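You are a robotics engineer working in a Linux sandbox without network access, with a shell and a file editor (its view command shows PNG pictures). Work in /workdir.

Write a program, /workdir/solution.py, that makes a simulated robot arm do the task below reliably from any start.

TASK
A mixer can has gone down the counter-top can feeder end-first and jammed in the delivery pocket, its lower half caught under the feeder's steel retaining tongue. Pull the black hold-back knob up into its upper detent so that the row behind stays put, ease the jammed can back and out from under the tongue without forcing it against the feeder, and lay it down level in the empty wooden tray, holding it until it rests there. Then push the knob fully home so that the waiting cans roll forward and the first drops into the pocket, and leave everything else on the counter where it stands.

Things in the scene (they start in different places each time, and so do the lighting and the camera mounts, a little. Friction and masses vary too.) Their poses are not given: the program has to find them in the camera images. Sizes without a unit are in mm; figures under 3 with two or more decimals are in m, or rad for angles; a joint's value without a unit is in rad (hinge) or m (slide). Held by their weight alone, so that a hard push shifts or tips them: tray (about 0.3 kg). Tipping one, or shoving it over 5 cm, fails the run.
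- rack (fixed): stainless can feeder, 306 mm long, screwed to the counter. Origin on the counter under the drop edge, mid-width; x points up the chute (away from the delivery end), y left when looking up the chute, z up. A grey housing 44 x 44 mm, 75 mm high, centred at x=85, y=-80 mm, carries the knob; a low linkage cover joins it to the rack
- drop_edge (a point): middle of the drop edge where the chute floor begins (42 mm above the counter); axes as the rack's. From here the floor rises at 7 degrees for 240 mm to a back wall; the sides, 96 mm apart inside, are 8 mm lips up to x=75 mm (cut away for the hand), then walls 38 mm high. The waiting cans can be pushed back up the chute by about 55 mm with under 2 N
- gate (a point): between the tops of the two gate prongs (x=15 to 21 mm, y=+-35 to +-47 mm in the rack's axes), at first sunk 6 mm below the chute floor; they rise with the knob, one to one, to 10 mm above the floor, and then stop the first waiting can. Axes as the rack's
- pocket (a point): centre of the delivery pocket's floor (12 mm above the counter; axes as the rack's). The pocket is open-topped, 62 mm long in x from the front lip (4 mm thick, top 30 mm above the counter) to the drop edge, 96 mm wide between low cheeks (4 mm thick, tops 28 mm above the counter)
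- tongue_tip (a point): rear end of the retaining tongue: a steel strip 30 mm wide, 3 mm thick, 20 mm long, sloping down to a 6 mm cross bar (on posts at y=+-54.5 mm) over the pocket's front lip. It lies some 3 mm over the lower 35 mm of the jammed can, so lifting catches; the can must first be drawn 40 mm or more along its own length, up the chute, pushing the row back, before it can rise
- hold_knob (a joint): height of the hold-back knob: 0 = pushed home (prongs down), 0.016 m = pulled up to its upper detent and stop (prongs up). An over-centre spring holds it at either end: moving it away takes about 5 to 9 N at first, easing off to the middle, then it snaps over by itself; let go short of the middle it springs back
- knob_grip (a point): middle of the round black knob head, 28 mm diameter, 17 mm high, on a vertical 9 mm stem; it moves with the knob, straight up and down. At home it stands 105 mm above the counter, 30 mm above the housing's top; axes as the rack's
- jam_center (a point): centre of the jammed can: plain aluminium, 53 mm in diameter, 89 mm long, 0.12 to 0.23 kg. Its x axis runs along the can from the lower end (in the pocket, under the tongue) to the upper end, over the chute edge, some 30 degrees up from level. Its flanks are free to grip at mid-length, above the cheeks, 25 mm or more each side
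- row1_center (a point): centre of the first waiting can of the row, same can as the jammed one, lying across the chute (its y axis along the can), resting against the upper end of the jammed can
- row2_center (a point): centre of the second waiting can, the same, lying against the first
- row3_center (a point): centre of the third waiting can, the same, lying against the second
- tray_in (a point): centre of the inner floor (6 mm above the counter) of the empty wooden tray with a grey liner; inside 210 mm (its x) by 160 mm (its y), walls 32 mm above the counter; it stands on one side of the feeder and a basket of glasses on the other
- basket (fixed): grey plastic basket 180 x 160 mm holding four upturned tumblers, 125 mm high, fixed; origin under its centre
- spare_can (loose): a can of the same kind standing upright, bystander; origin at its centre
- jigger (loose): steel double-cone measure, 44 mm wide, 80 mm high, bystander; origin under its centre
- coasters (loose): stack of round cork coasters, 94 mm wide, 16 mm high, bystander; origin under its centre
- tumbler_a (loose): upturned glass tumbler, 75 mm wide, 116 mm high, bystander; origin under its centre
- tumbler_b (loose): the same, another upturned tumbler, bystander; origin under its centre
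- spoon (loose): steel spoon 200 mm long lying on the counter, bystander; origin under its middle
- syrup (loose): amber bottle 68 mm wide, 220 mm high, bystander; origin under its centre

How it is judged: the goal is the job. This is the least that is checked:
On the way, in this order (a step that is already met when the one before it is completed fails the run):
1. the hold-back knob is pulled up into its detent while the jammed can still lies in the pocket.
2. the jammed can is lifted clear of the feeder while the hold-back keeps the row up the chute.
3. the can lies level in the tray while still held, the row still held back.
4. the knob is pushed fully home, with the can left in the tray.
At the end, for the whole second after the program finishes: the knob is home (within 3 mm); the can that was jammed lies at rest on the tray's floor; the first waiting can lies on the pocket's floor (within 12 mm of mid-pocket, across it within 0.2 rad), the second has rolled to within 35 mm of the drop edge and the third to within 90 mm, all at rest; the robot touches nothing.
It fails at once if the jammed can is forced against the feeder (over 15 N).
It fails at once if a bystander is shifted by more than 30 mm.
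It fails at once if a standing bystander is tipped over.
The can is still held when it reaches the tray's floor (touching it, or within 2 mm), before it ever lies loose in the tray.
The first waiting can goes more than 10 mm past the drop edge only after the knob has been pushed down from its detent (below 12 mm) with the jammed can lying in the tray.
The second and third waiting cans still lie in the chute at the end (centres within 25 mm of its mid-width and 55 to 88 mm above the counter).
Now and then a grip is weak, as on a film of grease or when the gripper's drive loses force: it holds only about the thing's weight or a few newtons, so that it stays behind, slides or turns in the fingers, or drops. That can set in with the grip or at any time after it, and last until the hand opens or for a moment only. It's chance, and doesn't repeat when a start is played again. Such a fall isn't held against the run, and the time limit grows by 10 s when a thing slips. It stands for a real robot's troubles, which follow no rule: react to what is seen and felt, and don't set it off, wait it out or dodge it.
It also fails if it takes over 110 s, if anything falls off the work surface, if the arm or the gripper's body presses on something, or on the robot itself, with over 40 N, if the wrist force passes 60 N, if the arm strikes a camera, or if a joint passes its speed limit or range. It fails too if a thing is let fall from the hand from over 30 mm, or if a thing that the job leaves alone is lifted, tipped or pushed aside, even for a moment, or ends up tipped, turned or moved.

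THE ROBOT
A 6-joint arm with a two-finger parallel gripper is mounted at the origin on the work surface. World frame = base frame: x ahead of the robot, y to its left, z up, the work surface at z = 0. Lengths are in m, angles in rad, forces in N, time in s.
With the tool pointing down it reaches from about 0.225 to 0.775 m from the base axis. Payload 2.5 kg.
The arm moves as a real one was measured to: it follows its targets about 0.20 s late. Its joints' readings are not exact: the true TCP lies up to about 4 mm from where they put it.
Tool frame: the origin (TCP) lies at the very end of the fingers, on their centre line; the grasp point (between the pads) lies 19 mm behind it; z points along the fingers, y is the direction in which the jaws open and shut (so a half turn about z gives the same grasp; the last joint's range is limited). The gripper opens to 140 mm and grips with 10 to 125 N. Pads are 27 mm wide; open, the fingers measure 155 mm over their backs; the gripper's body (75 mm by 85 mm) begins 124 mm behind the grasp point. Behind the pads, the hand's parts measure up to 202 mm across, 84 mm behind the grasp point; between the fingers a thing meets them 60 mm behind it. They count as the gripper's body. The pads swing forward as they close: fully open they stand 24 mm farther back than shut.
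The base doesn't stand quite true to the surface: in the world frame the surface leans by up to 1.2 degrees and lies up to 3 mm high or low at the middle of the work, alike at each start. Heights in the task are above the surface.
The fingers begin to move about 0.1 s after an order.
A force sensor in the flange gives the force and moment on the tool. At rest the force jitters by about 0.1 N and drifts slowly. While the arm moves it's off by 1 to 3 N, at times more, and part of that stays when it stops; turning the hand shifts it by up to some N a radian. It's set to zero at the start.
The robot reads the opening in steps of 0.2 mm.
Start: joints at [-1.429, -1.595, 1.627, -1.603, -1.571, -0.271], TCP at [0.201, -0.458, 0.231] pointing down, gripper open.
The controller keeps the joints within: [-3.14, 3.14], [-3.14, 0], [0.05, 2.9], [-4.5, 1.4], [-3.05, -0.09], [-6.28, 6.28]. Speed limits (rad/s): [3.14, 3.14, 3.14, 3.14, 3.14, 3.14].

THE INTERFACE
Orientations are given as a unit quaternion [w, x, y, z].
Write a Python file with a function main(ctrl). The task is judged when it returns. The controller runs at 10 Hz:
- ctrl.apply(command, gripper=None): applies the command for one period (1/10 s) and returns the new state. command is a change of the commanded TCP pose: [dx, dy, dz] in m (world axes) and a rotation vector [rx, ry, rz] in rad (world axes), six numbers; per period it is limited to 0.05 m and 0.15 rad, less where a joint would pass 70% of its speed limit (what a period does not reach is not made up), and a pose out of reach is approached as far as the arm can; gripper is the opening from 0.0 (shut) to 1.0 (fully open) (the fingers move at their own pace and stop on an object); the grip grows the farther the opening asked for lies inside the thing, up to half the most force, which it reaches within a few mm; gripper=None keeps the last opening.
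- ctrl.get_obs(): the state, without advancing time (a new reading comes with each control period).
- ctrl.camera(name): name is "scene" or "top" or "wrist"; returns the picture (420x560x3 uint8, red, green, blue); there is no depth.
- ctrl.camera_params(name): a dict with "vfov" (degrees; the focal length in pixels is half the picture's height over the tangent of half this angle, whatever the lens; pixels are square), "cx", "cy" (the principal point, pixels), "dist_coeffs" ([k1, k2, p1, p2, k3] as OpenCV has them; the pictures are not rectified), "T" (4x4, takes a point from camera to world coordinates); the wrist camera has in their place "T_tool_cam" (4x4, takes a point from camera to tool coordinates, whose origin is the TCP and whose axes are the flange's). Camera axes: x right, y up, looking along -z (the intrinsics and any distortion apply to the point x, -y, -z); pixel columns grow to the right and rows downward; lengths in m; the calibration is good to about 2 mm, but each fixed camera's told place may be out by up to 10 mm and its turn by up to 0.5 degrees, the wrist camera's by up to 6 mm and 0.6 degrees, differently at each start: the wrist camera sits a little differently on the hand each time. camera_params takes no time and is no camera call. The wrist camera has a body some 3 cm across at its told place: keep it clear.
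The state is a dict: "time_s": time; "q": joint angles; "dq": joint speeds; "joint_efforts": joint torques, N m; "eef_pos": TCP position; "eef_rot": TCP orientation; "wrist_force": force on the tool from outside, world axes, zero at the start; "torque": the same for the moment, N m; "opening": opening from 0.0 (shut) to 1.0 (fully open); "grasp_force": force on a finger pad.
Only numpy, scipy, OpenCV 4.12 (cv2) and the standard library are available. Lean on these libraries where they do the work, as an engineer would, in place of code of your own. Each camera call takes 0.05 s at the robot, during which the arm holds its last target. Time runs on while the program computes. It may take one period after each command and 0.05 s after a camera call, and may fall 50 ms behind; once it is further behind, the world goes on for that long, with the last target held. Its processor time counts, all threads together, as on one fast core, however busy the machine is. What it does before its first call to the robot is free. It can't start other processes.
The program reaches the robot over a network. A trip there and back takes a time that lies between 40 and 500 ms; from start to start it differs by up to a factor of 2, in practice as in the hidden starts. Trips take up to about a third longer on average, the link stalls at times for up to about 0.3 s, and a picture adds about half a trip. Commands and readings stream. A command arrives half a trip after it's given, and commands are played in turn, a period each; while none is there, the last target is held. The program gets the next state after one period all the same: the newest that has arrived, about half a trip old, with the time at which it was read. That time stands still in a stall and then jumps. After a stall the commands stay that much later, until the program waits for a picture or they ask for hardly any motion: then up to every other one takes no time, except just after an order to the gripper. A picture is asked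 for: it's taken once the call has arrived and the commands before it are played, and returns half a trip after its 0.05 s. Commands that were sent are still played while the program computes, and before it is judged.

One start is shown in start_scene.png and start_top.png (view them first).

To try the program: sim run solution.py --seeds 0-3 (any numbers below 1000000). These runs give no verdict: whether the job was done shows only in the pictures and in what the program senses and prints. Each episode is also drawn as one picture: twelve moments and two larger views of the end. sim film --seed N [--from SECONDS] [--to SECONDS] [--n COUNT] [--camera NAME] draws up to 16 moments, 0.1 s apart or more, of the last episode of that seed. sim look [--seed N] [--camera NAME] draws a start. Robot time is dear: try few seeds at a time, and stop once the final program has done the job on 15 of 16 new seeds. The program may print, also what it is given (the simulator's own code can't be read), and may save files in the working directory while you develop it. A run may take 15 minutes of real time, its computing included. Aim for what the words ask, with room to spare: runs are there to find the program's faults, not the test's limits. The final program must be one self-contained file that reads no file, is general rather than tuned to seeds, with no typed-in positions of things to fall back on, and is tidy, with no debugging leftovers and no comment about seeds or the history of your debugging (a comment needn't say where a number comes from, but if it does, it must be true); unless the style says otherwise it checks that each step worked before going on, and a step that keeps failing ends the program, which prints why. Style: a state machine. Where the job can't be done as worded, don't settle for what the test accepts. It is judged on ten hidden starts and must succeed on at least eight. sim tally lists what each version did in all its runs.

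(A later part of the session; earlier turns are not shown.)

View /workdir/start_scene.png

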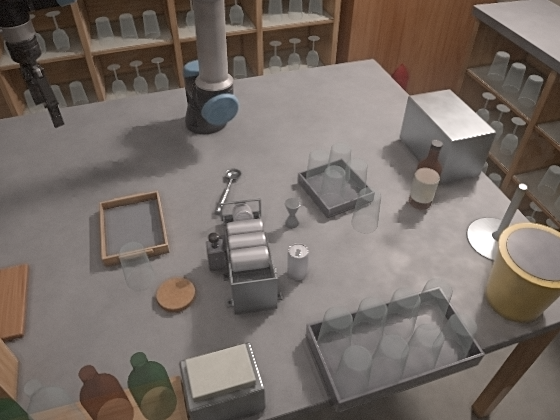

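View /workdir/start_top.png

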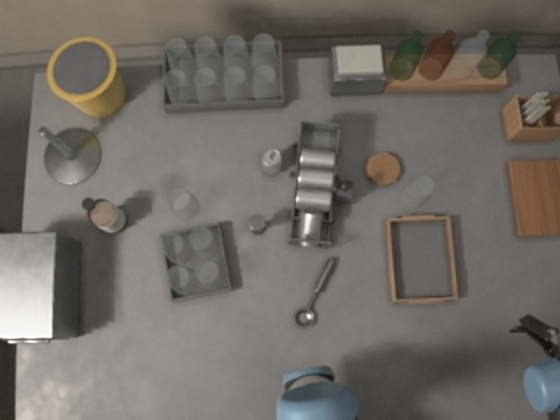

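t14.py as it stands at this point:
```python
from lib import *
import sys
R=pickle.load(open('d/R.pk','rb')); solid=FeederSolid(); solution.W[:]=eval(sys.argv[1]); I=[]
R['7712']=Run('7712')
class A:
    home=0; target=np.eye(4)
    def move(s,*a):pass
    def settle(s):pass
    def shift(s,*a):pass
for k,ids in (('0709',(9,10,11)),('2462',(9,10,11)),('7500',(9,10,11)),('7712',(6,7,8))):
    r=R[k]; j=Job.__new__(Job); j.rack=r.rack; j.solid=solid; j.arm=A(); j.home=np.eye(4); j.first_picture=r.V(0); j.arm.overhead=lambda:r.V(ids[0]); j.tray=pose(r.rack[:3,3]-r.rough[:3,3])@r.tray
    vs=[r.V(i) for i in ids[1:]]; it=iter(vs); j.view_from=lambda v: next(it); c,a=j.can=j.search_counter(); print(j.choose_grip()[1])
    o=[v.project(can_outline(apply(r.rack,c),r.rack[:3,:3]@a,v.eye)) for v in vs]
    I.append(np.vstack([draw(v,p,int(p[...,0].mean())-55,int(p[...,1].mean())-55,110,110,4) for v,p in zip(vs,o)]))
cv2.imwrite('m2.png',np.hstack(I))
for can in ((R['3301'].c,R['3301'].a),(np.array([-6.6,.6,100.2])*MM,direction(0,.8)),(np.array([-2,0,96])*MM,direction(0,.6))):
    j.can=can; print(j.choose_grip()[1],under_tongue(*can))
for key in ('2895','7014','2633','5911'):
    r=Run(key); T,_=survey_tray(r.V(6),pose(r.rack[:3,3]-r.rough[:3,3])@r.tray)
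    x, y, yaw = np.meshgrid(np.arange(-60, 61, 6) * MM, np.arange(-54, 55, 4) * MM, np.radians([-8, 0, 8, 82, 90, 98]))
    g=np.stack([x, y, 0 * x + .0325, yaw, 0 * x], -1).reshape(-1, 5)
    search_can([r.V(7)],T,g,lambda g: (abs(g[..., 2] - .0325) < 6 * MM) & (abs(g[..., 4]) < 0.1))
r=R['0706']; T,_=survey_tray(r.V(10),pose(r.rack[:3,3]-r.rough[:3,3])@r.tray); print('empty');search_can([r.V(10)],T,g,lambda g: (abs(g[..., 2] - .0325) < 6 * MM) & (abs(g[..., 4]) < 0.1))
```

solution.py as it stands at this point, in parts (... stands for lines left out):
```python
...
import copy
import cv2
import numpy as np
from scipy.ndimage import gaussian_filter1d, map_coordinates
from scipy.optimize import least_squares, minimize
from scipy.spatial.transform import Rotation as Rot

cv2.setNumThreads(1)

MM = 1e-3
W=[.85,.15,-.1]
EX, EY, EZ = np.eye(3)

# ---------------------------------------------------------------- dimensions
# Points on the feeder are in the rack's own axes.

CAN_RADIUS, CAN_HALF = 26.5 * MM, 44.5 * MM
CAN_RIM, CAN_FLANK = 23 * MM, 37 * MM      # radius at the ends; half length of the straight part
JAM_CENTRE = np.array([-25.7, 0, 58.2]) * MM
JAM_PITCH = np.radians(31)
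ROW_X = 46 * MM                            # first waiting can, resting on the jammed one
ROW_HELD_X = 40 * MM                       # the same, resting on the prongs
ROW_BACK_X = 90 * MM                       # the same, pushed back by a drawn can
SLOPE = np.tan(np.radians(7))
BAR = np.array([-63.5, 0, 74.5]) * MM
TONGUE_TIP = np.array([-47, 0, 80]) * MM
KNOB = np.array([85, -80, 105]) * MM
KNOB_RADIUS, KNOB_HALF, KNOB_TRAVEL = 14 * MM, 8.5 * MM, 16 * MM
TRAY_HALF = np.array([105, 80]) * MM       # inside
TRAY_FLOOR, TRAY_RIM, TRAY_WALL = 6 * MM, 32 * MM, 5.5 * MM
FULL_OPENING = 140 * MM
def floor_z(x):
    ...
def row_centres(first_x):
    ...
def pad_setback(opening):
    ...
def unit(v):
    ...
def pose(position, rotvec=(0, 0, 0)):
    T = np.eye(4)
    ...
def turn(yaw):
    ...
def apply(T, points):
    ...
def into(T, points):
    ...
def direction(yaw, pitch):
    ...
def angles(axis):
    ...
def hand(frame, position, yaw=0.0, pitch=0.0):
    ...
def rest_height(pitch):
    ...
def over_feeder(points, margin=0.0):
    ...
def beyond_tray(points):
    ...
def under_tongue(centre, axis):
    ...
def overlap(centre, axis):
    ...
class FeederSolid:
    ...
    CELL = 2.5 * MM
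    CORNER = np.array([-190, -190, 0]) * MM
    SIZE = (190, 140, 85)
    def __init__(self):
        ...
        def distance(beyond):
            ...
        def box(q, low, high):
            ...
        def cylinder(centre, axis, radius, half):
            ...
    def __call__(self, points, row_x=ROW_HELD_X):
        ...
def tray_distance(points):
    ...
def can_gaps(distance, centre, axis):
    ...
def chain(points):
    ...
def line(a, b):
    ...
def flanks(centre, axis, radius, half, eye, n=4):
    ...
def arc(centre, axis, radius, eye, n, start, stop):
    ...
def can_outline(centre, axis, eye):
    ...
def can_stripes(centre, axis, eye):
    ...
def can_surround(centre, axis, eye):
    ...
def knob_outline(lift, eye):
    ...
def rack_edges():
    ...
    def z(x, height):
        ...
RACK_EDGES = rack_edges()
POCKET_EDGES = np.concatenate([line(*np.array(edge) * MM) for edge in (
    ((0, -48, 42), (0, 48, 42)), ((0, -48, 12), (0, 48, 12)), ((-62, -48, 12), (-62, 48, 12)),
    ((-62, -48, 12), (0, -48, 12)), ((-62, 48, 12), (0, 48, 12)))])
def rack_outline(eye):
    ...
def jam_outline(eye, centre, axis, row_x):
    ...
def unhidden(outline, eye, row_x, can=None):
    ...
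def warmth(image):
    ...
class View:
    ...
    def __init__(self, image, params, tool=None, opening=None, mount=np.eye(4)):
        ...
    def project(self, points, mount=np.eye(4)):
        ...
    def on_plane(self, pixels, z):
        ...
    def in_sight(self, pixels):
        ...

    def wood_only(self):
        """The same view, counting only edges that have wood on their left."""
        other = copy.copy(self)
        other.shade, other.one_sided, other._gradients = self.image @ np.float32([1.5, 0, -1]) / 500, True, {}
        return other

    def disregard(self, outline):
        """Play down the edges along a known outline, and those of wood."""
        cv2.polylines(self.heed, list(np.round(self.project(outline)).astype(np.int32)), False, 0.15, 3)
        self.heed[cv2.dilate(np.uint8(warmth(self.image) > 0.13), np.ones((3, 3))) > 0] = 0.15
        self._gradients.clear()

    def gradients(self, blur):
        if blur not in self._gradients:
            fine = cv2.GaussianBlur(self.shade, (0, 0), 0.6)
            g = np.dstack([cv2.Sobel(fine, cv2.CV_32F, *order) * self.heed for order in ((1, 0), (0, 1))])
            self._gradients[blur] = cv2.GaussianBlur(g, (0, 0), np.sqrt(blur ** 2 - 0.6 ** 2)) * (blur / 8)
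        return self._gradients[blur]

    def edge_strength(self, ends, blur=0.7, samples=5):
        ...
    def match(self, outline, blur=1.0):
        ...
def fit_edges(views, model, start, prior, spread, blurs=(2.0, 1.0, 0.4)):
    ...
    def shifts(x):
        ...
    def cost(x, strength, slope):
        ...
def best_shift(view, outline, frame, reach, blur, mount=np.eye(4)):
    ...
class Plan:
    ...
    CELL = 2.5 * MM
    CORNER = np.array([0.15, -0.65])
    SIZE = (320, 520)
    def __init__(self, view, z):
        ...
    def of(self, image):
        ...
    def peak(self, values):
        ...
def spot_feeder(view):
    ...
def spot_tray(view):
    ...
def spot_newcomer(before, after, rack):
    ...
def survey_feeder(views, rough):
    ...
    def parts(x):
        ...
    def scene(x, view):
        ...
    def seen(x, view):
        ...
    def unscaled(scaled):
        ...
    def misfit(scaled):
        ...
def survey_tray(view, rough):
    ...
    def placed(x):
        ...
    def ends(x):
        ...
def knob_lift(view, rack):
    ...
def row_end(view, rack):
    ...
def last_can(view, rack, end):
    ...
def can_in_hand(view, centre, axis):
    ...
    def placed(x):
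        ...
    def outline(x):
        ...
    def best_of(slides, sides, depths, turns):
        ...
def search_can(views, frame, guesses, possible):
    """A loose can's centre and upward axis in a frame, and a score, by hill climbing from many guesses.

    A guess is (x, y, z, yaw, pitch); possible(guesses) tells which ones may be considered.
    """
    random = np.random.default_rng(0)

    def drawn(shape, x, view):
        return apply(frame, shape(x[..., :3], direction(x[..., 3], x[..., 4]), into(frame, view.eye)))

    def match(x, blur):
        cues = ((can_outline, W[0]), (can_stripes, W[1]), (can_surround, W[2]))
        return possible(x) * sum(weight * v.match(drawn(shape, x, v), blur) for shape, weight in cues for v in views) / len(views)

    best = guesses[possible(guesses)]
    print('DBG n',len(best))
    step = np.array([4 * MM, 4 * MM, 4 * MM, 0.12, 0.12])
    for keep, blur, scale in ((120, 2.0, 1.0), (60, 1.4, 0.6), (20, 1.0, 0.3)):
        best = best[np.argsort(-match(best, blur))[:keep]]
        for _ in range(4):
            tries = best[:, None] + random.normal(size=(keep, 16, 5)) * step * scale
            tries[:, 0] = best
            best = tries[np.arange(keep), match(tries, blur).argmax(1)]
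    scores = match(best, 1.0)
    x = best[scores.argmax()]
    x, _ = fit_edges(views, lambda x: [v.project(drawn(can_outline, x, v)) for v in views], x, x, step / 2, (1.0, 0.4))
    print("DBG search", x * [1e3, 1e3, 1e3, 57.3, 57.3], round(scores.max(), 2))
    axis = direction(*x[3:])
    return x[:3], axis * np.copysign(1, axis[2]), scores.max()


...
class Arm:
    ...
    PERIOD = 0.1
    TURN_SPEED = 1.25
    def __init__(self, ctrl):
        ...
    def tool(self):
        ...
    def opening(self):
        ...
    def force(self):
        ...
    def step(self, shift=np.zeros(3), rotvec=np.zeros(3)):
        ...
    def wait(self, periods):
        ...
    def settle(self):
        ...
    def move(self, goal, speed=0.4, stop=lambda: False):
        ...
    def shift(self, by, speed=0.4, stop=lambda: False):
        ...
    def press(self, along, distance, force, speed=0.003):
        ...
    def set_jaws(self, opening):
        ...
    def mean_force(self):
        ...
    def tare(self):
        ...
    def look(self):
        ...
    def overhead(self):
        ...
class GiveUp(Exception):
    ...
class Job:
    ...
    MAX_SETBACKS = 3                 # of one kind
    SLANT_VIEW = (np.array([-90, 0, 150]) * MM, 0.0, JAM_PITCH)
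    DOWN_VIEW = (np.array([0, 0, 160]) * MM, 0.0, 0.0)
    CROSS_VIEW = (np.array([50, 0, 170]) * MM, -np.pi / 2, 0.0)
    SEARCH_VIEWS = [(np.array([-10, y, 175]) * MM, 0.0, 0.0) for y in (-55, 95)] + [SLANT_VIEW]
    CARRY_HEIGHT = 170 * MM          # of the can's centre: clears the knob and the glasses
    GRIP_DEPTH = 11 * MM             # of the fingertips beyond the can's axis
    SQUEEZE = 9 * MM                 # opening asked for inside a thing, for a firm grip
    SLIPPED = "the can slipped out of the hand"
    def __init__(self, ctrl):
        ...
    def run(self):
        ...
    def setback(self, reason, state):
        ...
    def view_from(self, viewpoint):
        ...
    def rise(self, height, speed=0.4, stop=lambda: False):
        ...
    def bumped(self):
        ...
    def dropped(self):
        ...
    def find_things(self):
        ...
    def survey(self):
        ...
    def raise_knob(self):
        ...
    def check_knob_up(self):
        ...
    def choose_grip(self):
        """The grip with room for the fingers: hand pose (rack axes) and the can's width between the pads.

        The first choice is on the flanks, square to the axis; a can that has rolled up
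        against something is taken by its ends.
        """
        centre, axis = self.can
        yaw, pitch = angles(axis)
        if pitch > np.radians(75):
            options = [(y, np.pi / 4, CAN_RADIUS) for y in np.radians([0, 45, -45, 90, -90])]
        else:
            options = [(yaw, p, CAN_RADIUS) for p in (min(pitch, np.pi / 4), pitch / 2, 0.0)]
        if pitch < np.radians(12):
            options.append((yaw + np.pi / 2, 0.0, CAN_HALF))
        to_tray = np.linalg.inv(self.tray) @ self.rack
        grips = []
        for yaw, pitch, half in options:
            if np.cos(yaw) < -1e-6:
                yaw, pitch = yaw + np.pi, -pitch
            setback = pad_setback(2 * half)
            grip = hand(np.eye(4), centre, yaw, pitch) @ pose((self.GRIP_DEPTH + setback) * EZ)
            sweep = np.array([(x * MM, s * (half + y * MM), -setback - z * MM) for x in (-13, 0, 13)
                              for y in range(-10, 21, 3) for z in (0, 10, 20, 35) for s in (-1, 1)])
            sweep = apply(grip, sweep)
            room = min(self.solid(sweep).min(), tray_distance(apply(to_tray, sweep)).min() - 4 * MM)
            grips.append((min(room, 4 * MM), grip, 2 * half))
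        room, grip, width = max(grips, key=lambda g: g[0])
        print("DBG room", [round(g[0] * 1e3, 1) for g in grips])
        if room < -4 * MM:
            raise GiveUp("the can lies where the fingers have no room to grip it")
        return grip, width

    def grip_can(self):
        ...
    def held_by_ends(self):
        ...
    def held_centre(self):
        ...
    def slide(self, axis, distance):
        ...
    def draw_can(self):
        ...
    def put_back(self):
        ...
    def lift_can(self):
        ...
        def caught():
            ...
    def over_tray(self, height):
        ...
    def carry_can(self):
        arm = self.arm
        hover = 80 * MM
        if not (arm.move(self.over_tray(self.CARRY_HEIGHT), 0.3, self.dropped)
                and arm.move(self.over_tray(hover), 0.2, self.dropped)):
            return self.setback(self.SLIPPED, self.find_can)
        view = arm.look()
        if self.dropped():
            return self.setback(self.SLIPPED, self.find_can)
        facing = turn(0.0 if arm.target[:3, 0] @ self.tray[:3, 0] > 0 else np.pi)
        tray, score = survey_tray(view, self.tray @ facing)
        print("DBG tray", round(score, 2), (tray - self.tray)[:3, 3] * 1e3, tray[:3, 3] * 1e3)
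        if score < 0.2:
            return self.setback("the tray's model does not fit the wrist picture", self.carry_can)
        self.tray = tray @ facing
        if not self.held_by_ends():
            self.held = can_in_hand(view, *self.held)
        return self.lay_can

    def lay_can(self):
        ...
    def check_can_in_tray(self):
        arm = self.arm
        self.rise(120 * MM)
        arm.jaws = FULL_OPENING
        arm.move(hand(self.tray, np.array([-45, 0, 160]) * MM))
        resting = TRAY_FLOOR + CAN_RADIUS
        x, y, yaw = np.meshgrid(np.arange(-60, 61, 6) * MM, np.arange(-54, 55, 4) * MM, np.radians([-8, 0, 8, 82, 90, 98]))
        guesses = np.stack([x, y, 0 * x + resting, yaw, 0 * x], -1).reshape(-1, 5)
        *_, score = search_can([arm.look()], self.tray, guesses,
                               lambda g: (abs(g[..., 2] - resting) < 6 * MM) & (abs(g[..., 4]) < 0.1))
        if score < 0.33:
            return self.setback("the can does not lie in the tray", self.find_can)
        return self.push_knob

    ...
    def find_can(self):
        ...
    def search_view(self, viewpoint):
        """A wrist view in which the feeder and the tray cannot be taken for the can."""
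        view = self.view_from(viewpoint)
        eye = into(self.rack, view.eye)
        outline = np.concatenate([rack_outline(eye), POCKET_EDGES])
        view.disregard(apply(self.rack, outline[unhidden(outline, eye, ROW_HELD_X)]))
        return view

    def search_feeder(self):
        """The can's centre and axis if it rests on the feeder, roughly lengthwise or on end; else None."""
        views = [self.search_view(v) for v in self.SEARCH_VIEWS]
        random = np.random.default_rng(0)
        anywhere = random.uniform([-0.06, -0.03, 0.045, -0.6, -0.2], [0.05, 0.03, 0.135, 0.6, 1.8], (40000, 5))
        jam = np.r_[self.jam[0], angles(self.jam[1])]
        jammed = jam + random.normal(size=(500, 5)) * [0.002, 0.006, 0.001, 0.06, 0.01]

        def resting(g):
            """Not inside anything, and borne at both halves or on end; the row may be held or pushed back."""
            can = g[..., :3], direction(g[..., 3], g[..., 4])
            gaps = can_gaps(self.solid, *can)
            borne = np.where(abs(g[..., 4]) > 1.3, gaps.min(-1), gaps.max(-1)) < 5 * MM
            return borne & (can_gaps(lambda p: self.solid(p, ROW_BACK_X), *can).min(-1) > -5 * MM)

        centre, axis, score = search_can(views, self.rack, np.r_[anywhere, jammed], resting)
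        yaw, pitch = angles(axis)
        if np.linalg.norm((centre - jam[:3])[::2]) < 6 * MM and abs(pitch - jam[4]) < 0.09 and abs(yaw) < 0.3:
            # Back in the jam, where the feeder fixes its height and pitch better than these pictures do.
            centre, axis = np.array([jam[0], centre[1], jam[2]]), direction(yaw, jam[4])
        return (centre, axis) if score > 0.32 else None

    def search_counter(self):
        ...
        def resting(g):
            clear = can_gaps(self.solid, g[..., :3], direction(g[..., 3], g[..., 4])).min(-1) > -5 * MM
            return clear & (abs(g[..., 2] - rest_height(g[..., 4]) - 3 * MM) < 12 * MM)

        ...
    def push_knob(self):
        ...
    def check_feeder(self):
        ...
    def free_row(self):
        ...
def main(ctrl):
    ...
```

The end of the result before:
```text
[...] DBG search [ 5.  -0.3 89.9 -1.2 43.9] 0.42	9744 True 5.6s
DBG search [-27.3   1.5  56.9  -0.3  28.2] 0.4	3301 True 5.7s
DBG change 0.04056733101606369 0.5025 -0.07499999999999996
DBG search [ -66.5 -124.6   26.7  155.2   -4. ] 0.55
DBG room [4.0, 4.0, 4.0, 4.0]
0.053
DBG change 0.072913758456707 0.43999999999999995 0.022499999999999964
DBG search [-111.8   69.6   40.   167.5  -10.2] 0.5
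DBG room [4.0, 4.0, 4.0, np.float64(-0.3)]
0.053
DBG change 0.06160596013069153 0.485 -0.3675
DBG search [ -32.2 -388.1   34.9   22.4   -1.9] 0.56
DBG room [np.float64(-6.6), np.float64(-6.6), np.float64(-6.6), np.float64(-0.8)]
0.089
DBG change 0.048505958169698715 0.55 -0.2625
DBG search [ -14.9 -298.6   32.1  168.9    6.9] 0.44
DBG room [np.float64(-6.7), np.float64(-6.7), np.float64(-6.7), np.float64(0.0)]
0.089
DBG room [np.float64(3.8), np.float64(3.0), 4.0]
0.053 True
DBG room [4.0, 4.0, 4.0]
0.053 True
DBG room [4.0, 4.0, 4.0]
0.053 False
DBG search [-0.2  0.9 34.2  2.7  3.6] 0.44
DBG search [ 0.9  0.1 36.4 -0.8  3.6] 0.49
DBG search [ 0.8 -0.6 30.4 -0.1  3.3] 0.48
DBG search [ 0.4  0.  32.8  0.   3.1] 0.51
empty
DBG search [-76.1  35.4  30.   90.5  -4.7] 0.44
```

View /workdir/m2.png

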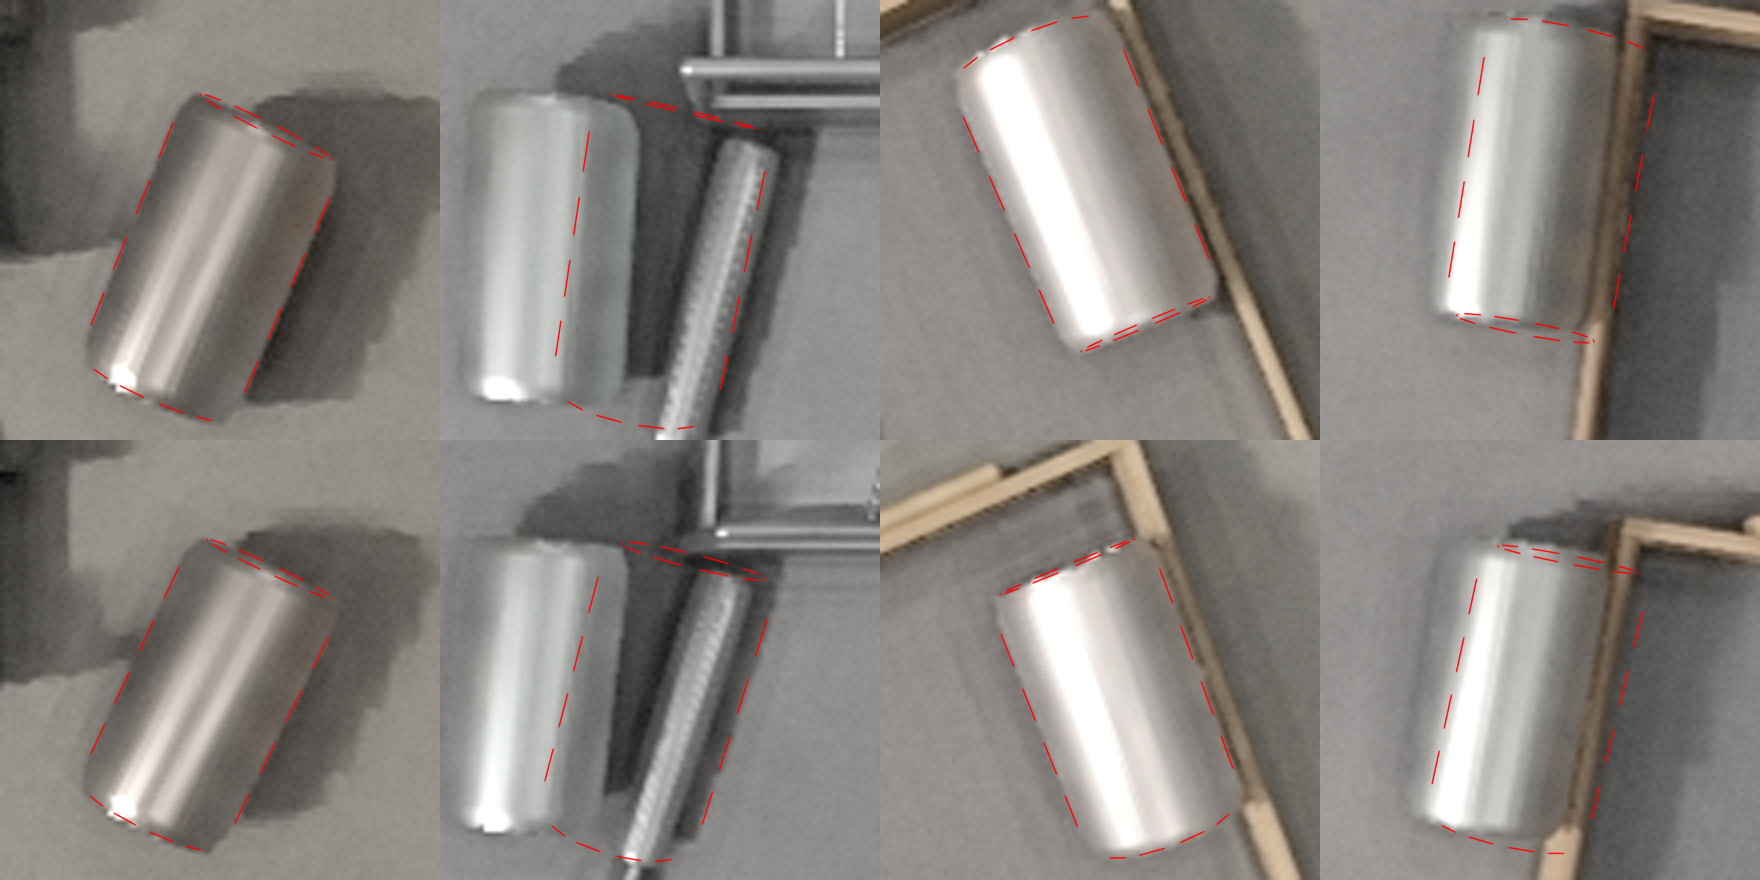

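```bash
cd /workdir; python3 - <<'E'
s=open('solution.py').read()
def rep(a,b):
    global s
    assert s.count(a)==1,a
    s=s.replace(a,b)
def between(a,b,new):
    global s
    i=s.index(a); j=s.index(b,i); s=s[:i]+new+s[j:]
rep("if score > 0.32 else None","if score > 0.35 else None")
between('    def disregard(self','    def gradients','''    def disregard_wood(self):
        """Play down the tray's edges."""
        self.heed[cv2.dilate(np.uint8(warmth(self.image) > 0.13), np.ones((5, 5))) > 0] = 0.1
        self._gradients.clear()

    def disregard(self, outline):
        """Play down the edges along a known outline."""
        cv2.polylines(self.heed, list(np.round(self.project(outline)).astype(np.int32)), False, 0.15, 3)
        self._gradients.clear()

    def lit(self, points):
        """0..1 for each point: 0 where the picture is much darker than on the whole, or shows wood."""
        u, v = np.moveaxis(np.round(self.project(points)).astype(int), -1, 0)
        level = np.clip((self.shade - np.median(self.shade) + 0.45) / 0.3, 0, 1) * (warmth(self.image) < 0.15)
        return level[np.clip(v, 0, level.shape[0] - 1), np.clip(u, 0, level.shape[1] - 1)]

''')
rep('''        view.disregard(apply(self.rack, outline[unhidden(outline, eye, ROW_HELD_X)]))
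''','''        view.disregard(apply(self.rack, outline[unhidden(outline, eye, ROW_HELD_X)]))
        view.disregard_wood()
''')
rep('''            clear = can_gaps(self.solid, g[..., :3], direction(g[..., 3], g[..., 4])).min(-1) > -5 * MM
            return clear & (abs(g[..., 2] - rest_height(g[..., 4]) - 3 * MM) < 12 * MM)
''','''            """Low down, outside the feeder, and on something bright: a shadow has a can's outline too."""
            can = g[..., :3], direction(g[..., 3], g[..., 4])
            body = apply(self.rack, can_stripes(*can, into(self.rack, views[0].eye)).mean(-2))
            return ((abs(g[..., 2] - rest_height(g[..., 4]) - 3 * MM) < 12 * MM)
                    & (can_gaps(self.solid, *can).min(-1) > -5 * MM) & (views[0].lit(body).mean(-1) > 0.75))
''')
rep('''        if pitch > np.radians(75):
            options''','''        if under_tongue(centre, axis) and pitch < np.pi / 4:
            options = [(yaw, pitch, CAN_RADIUS)]
        elif pitch > np.radians(75):
            options''')
rep("grips.append((min(room, 4 * MM), grip, 2 * half))","grips.append((min(room, 2 * MM), grip, 2 * half))")
rep('''        x, y, yaw = np.meshgrid(np.arange(-60, 61, 6) * MM''','''        view = arm.look()
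        view.disregard_wood()
        x, y, yaw = np.meshgrid(np.arange(-60, 61, 6) * MM''')
rep("search_can([arm.look()], self.tray, guesses,","search_can([view], self.tray, guesses,")
rep('''    best = guesses[possible(guesses)]
    print('DBG n',len(best))
''','''    best = guesses[possible(guesses)]
    if not len(best):
        return guesses[0, :3], EX, 0.0
''')
rep("best = best[np.argsort(-match(best, blur))[:keep]]","best = best[np.argsort(-match(best, blur))[:keep]]\n        keep = len(best)")
open('solution.py','w').write(s)
E
sed -i 's/search_can(\[r.V(7)\]/v=r.V(7); v.disregard_wood(); search_can([v]/; s/search_can(\[r.V(10)\]/v=r.V(10); v.disregard_wood(); search_can([v]/' t14.py
export OMP_NUM_THREADS=1; python3 t14.py "[.85,.15,-.1]" | sed 's/np.float64//g'
```

View /workdir/m2.png

```text
DBG change 0.04056733101606369 0.5025 -0.07499999999999996
DBG search [ -66.5 -124.6   26.7  155.2   -4. ] 0.54
DBG room [2.0, 2.0, 2.0, 2.0]
0.053
DBG change 0.072913758456707 0.43999999999999995 0.022499999999999964
DBG search [-106.5  105.4   22.8  175.7   -5.6] 0.47
DBG room [2.0, 2.0, 2.0, 2.0]
0.053
DBG change 0.06160596013069153 0.485 -0.3675
DBG search [ -32.1 -388.5   34.8   22.2   -1.7] 0.5
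DBG room [(-6.7), (-6.7), (-6.7), (-0.7)]
0.089
DBG change 0.048505958169698715 0.55 -0.2625
DBG search [ -14.7 -298.5   35.2  169.1    6.4] 0.41
DBG room [(-6.6), (-6.6), (-6.6), (0.4)]
0.089
DBG room [2.0]
0.053 True
DBG room [2.0, 2.0, 2.0]
0.053 True
DBG room [2.0, 2.0, 2.0]
0.053 False
DBG search [ -0.  -10.9  29.1  -3.1   4.2] 0.43
DBG search [ 1.   0.1 36.  -0.5  3.4] 0.5
DBG search [ 0.7 -0.6 32.   0.   3.4] 0.49
DBG search [ 0.5 -0.1 31.4  0.   3.1] 0.51
empty
DBG search [-64.2  42.8  28.   90.5  -4. ] 0.36
```

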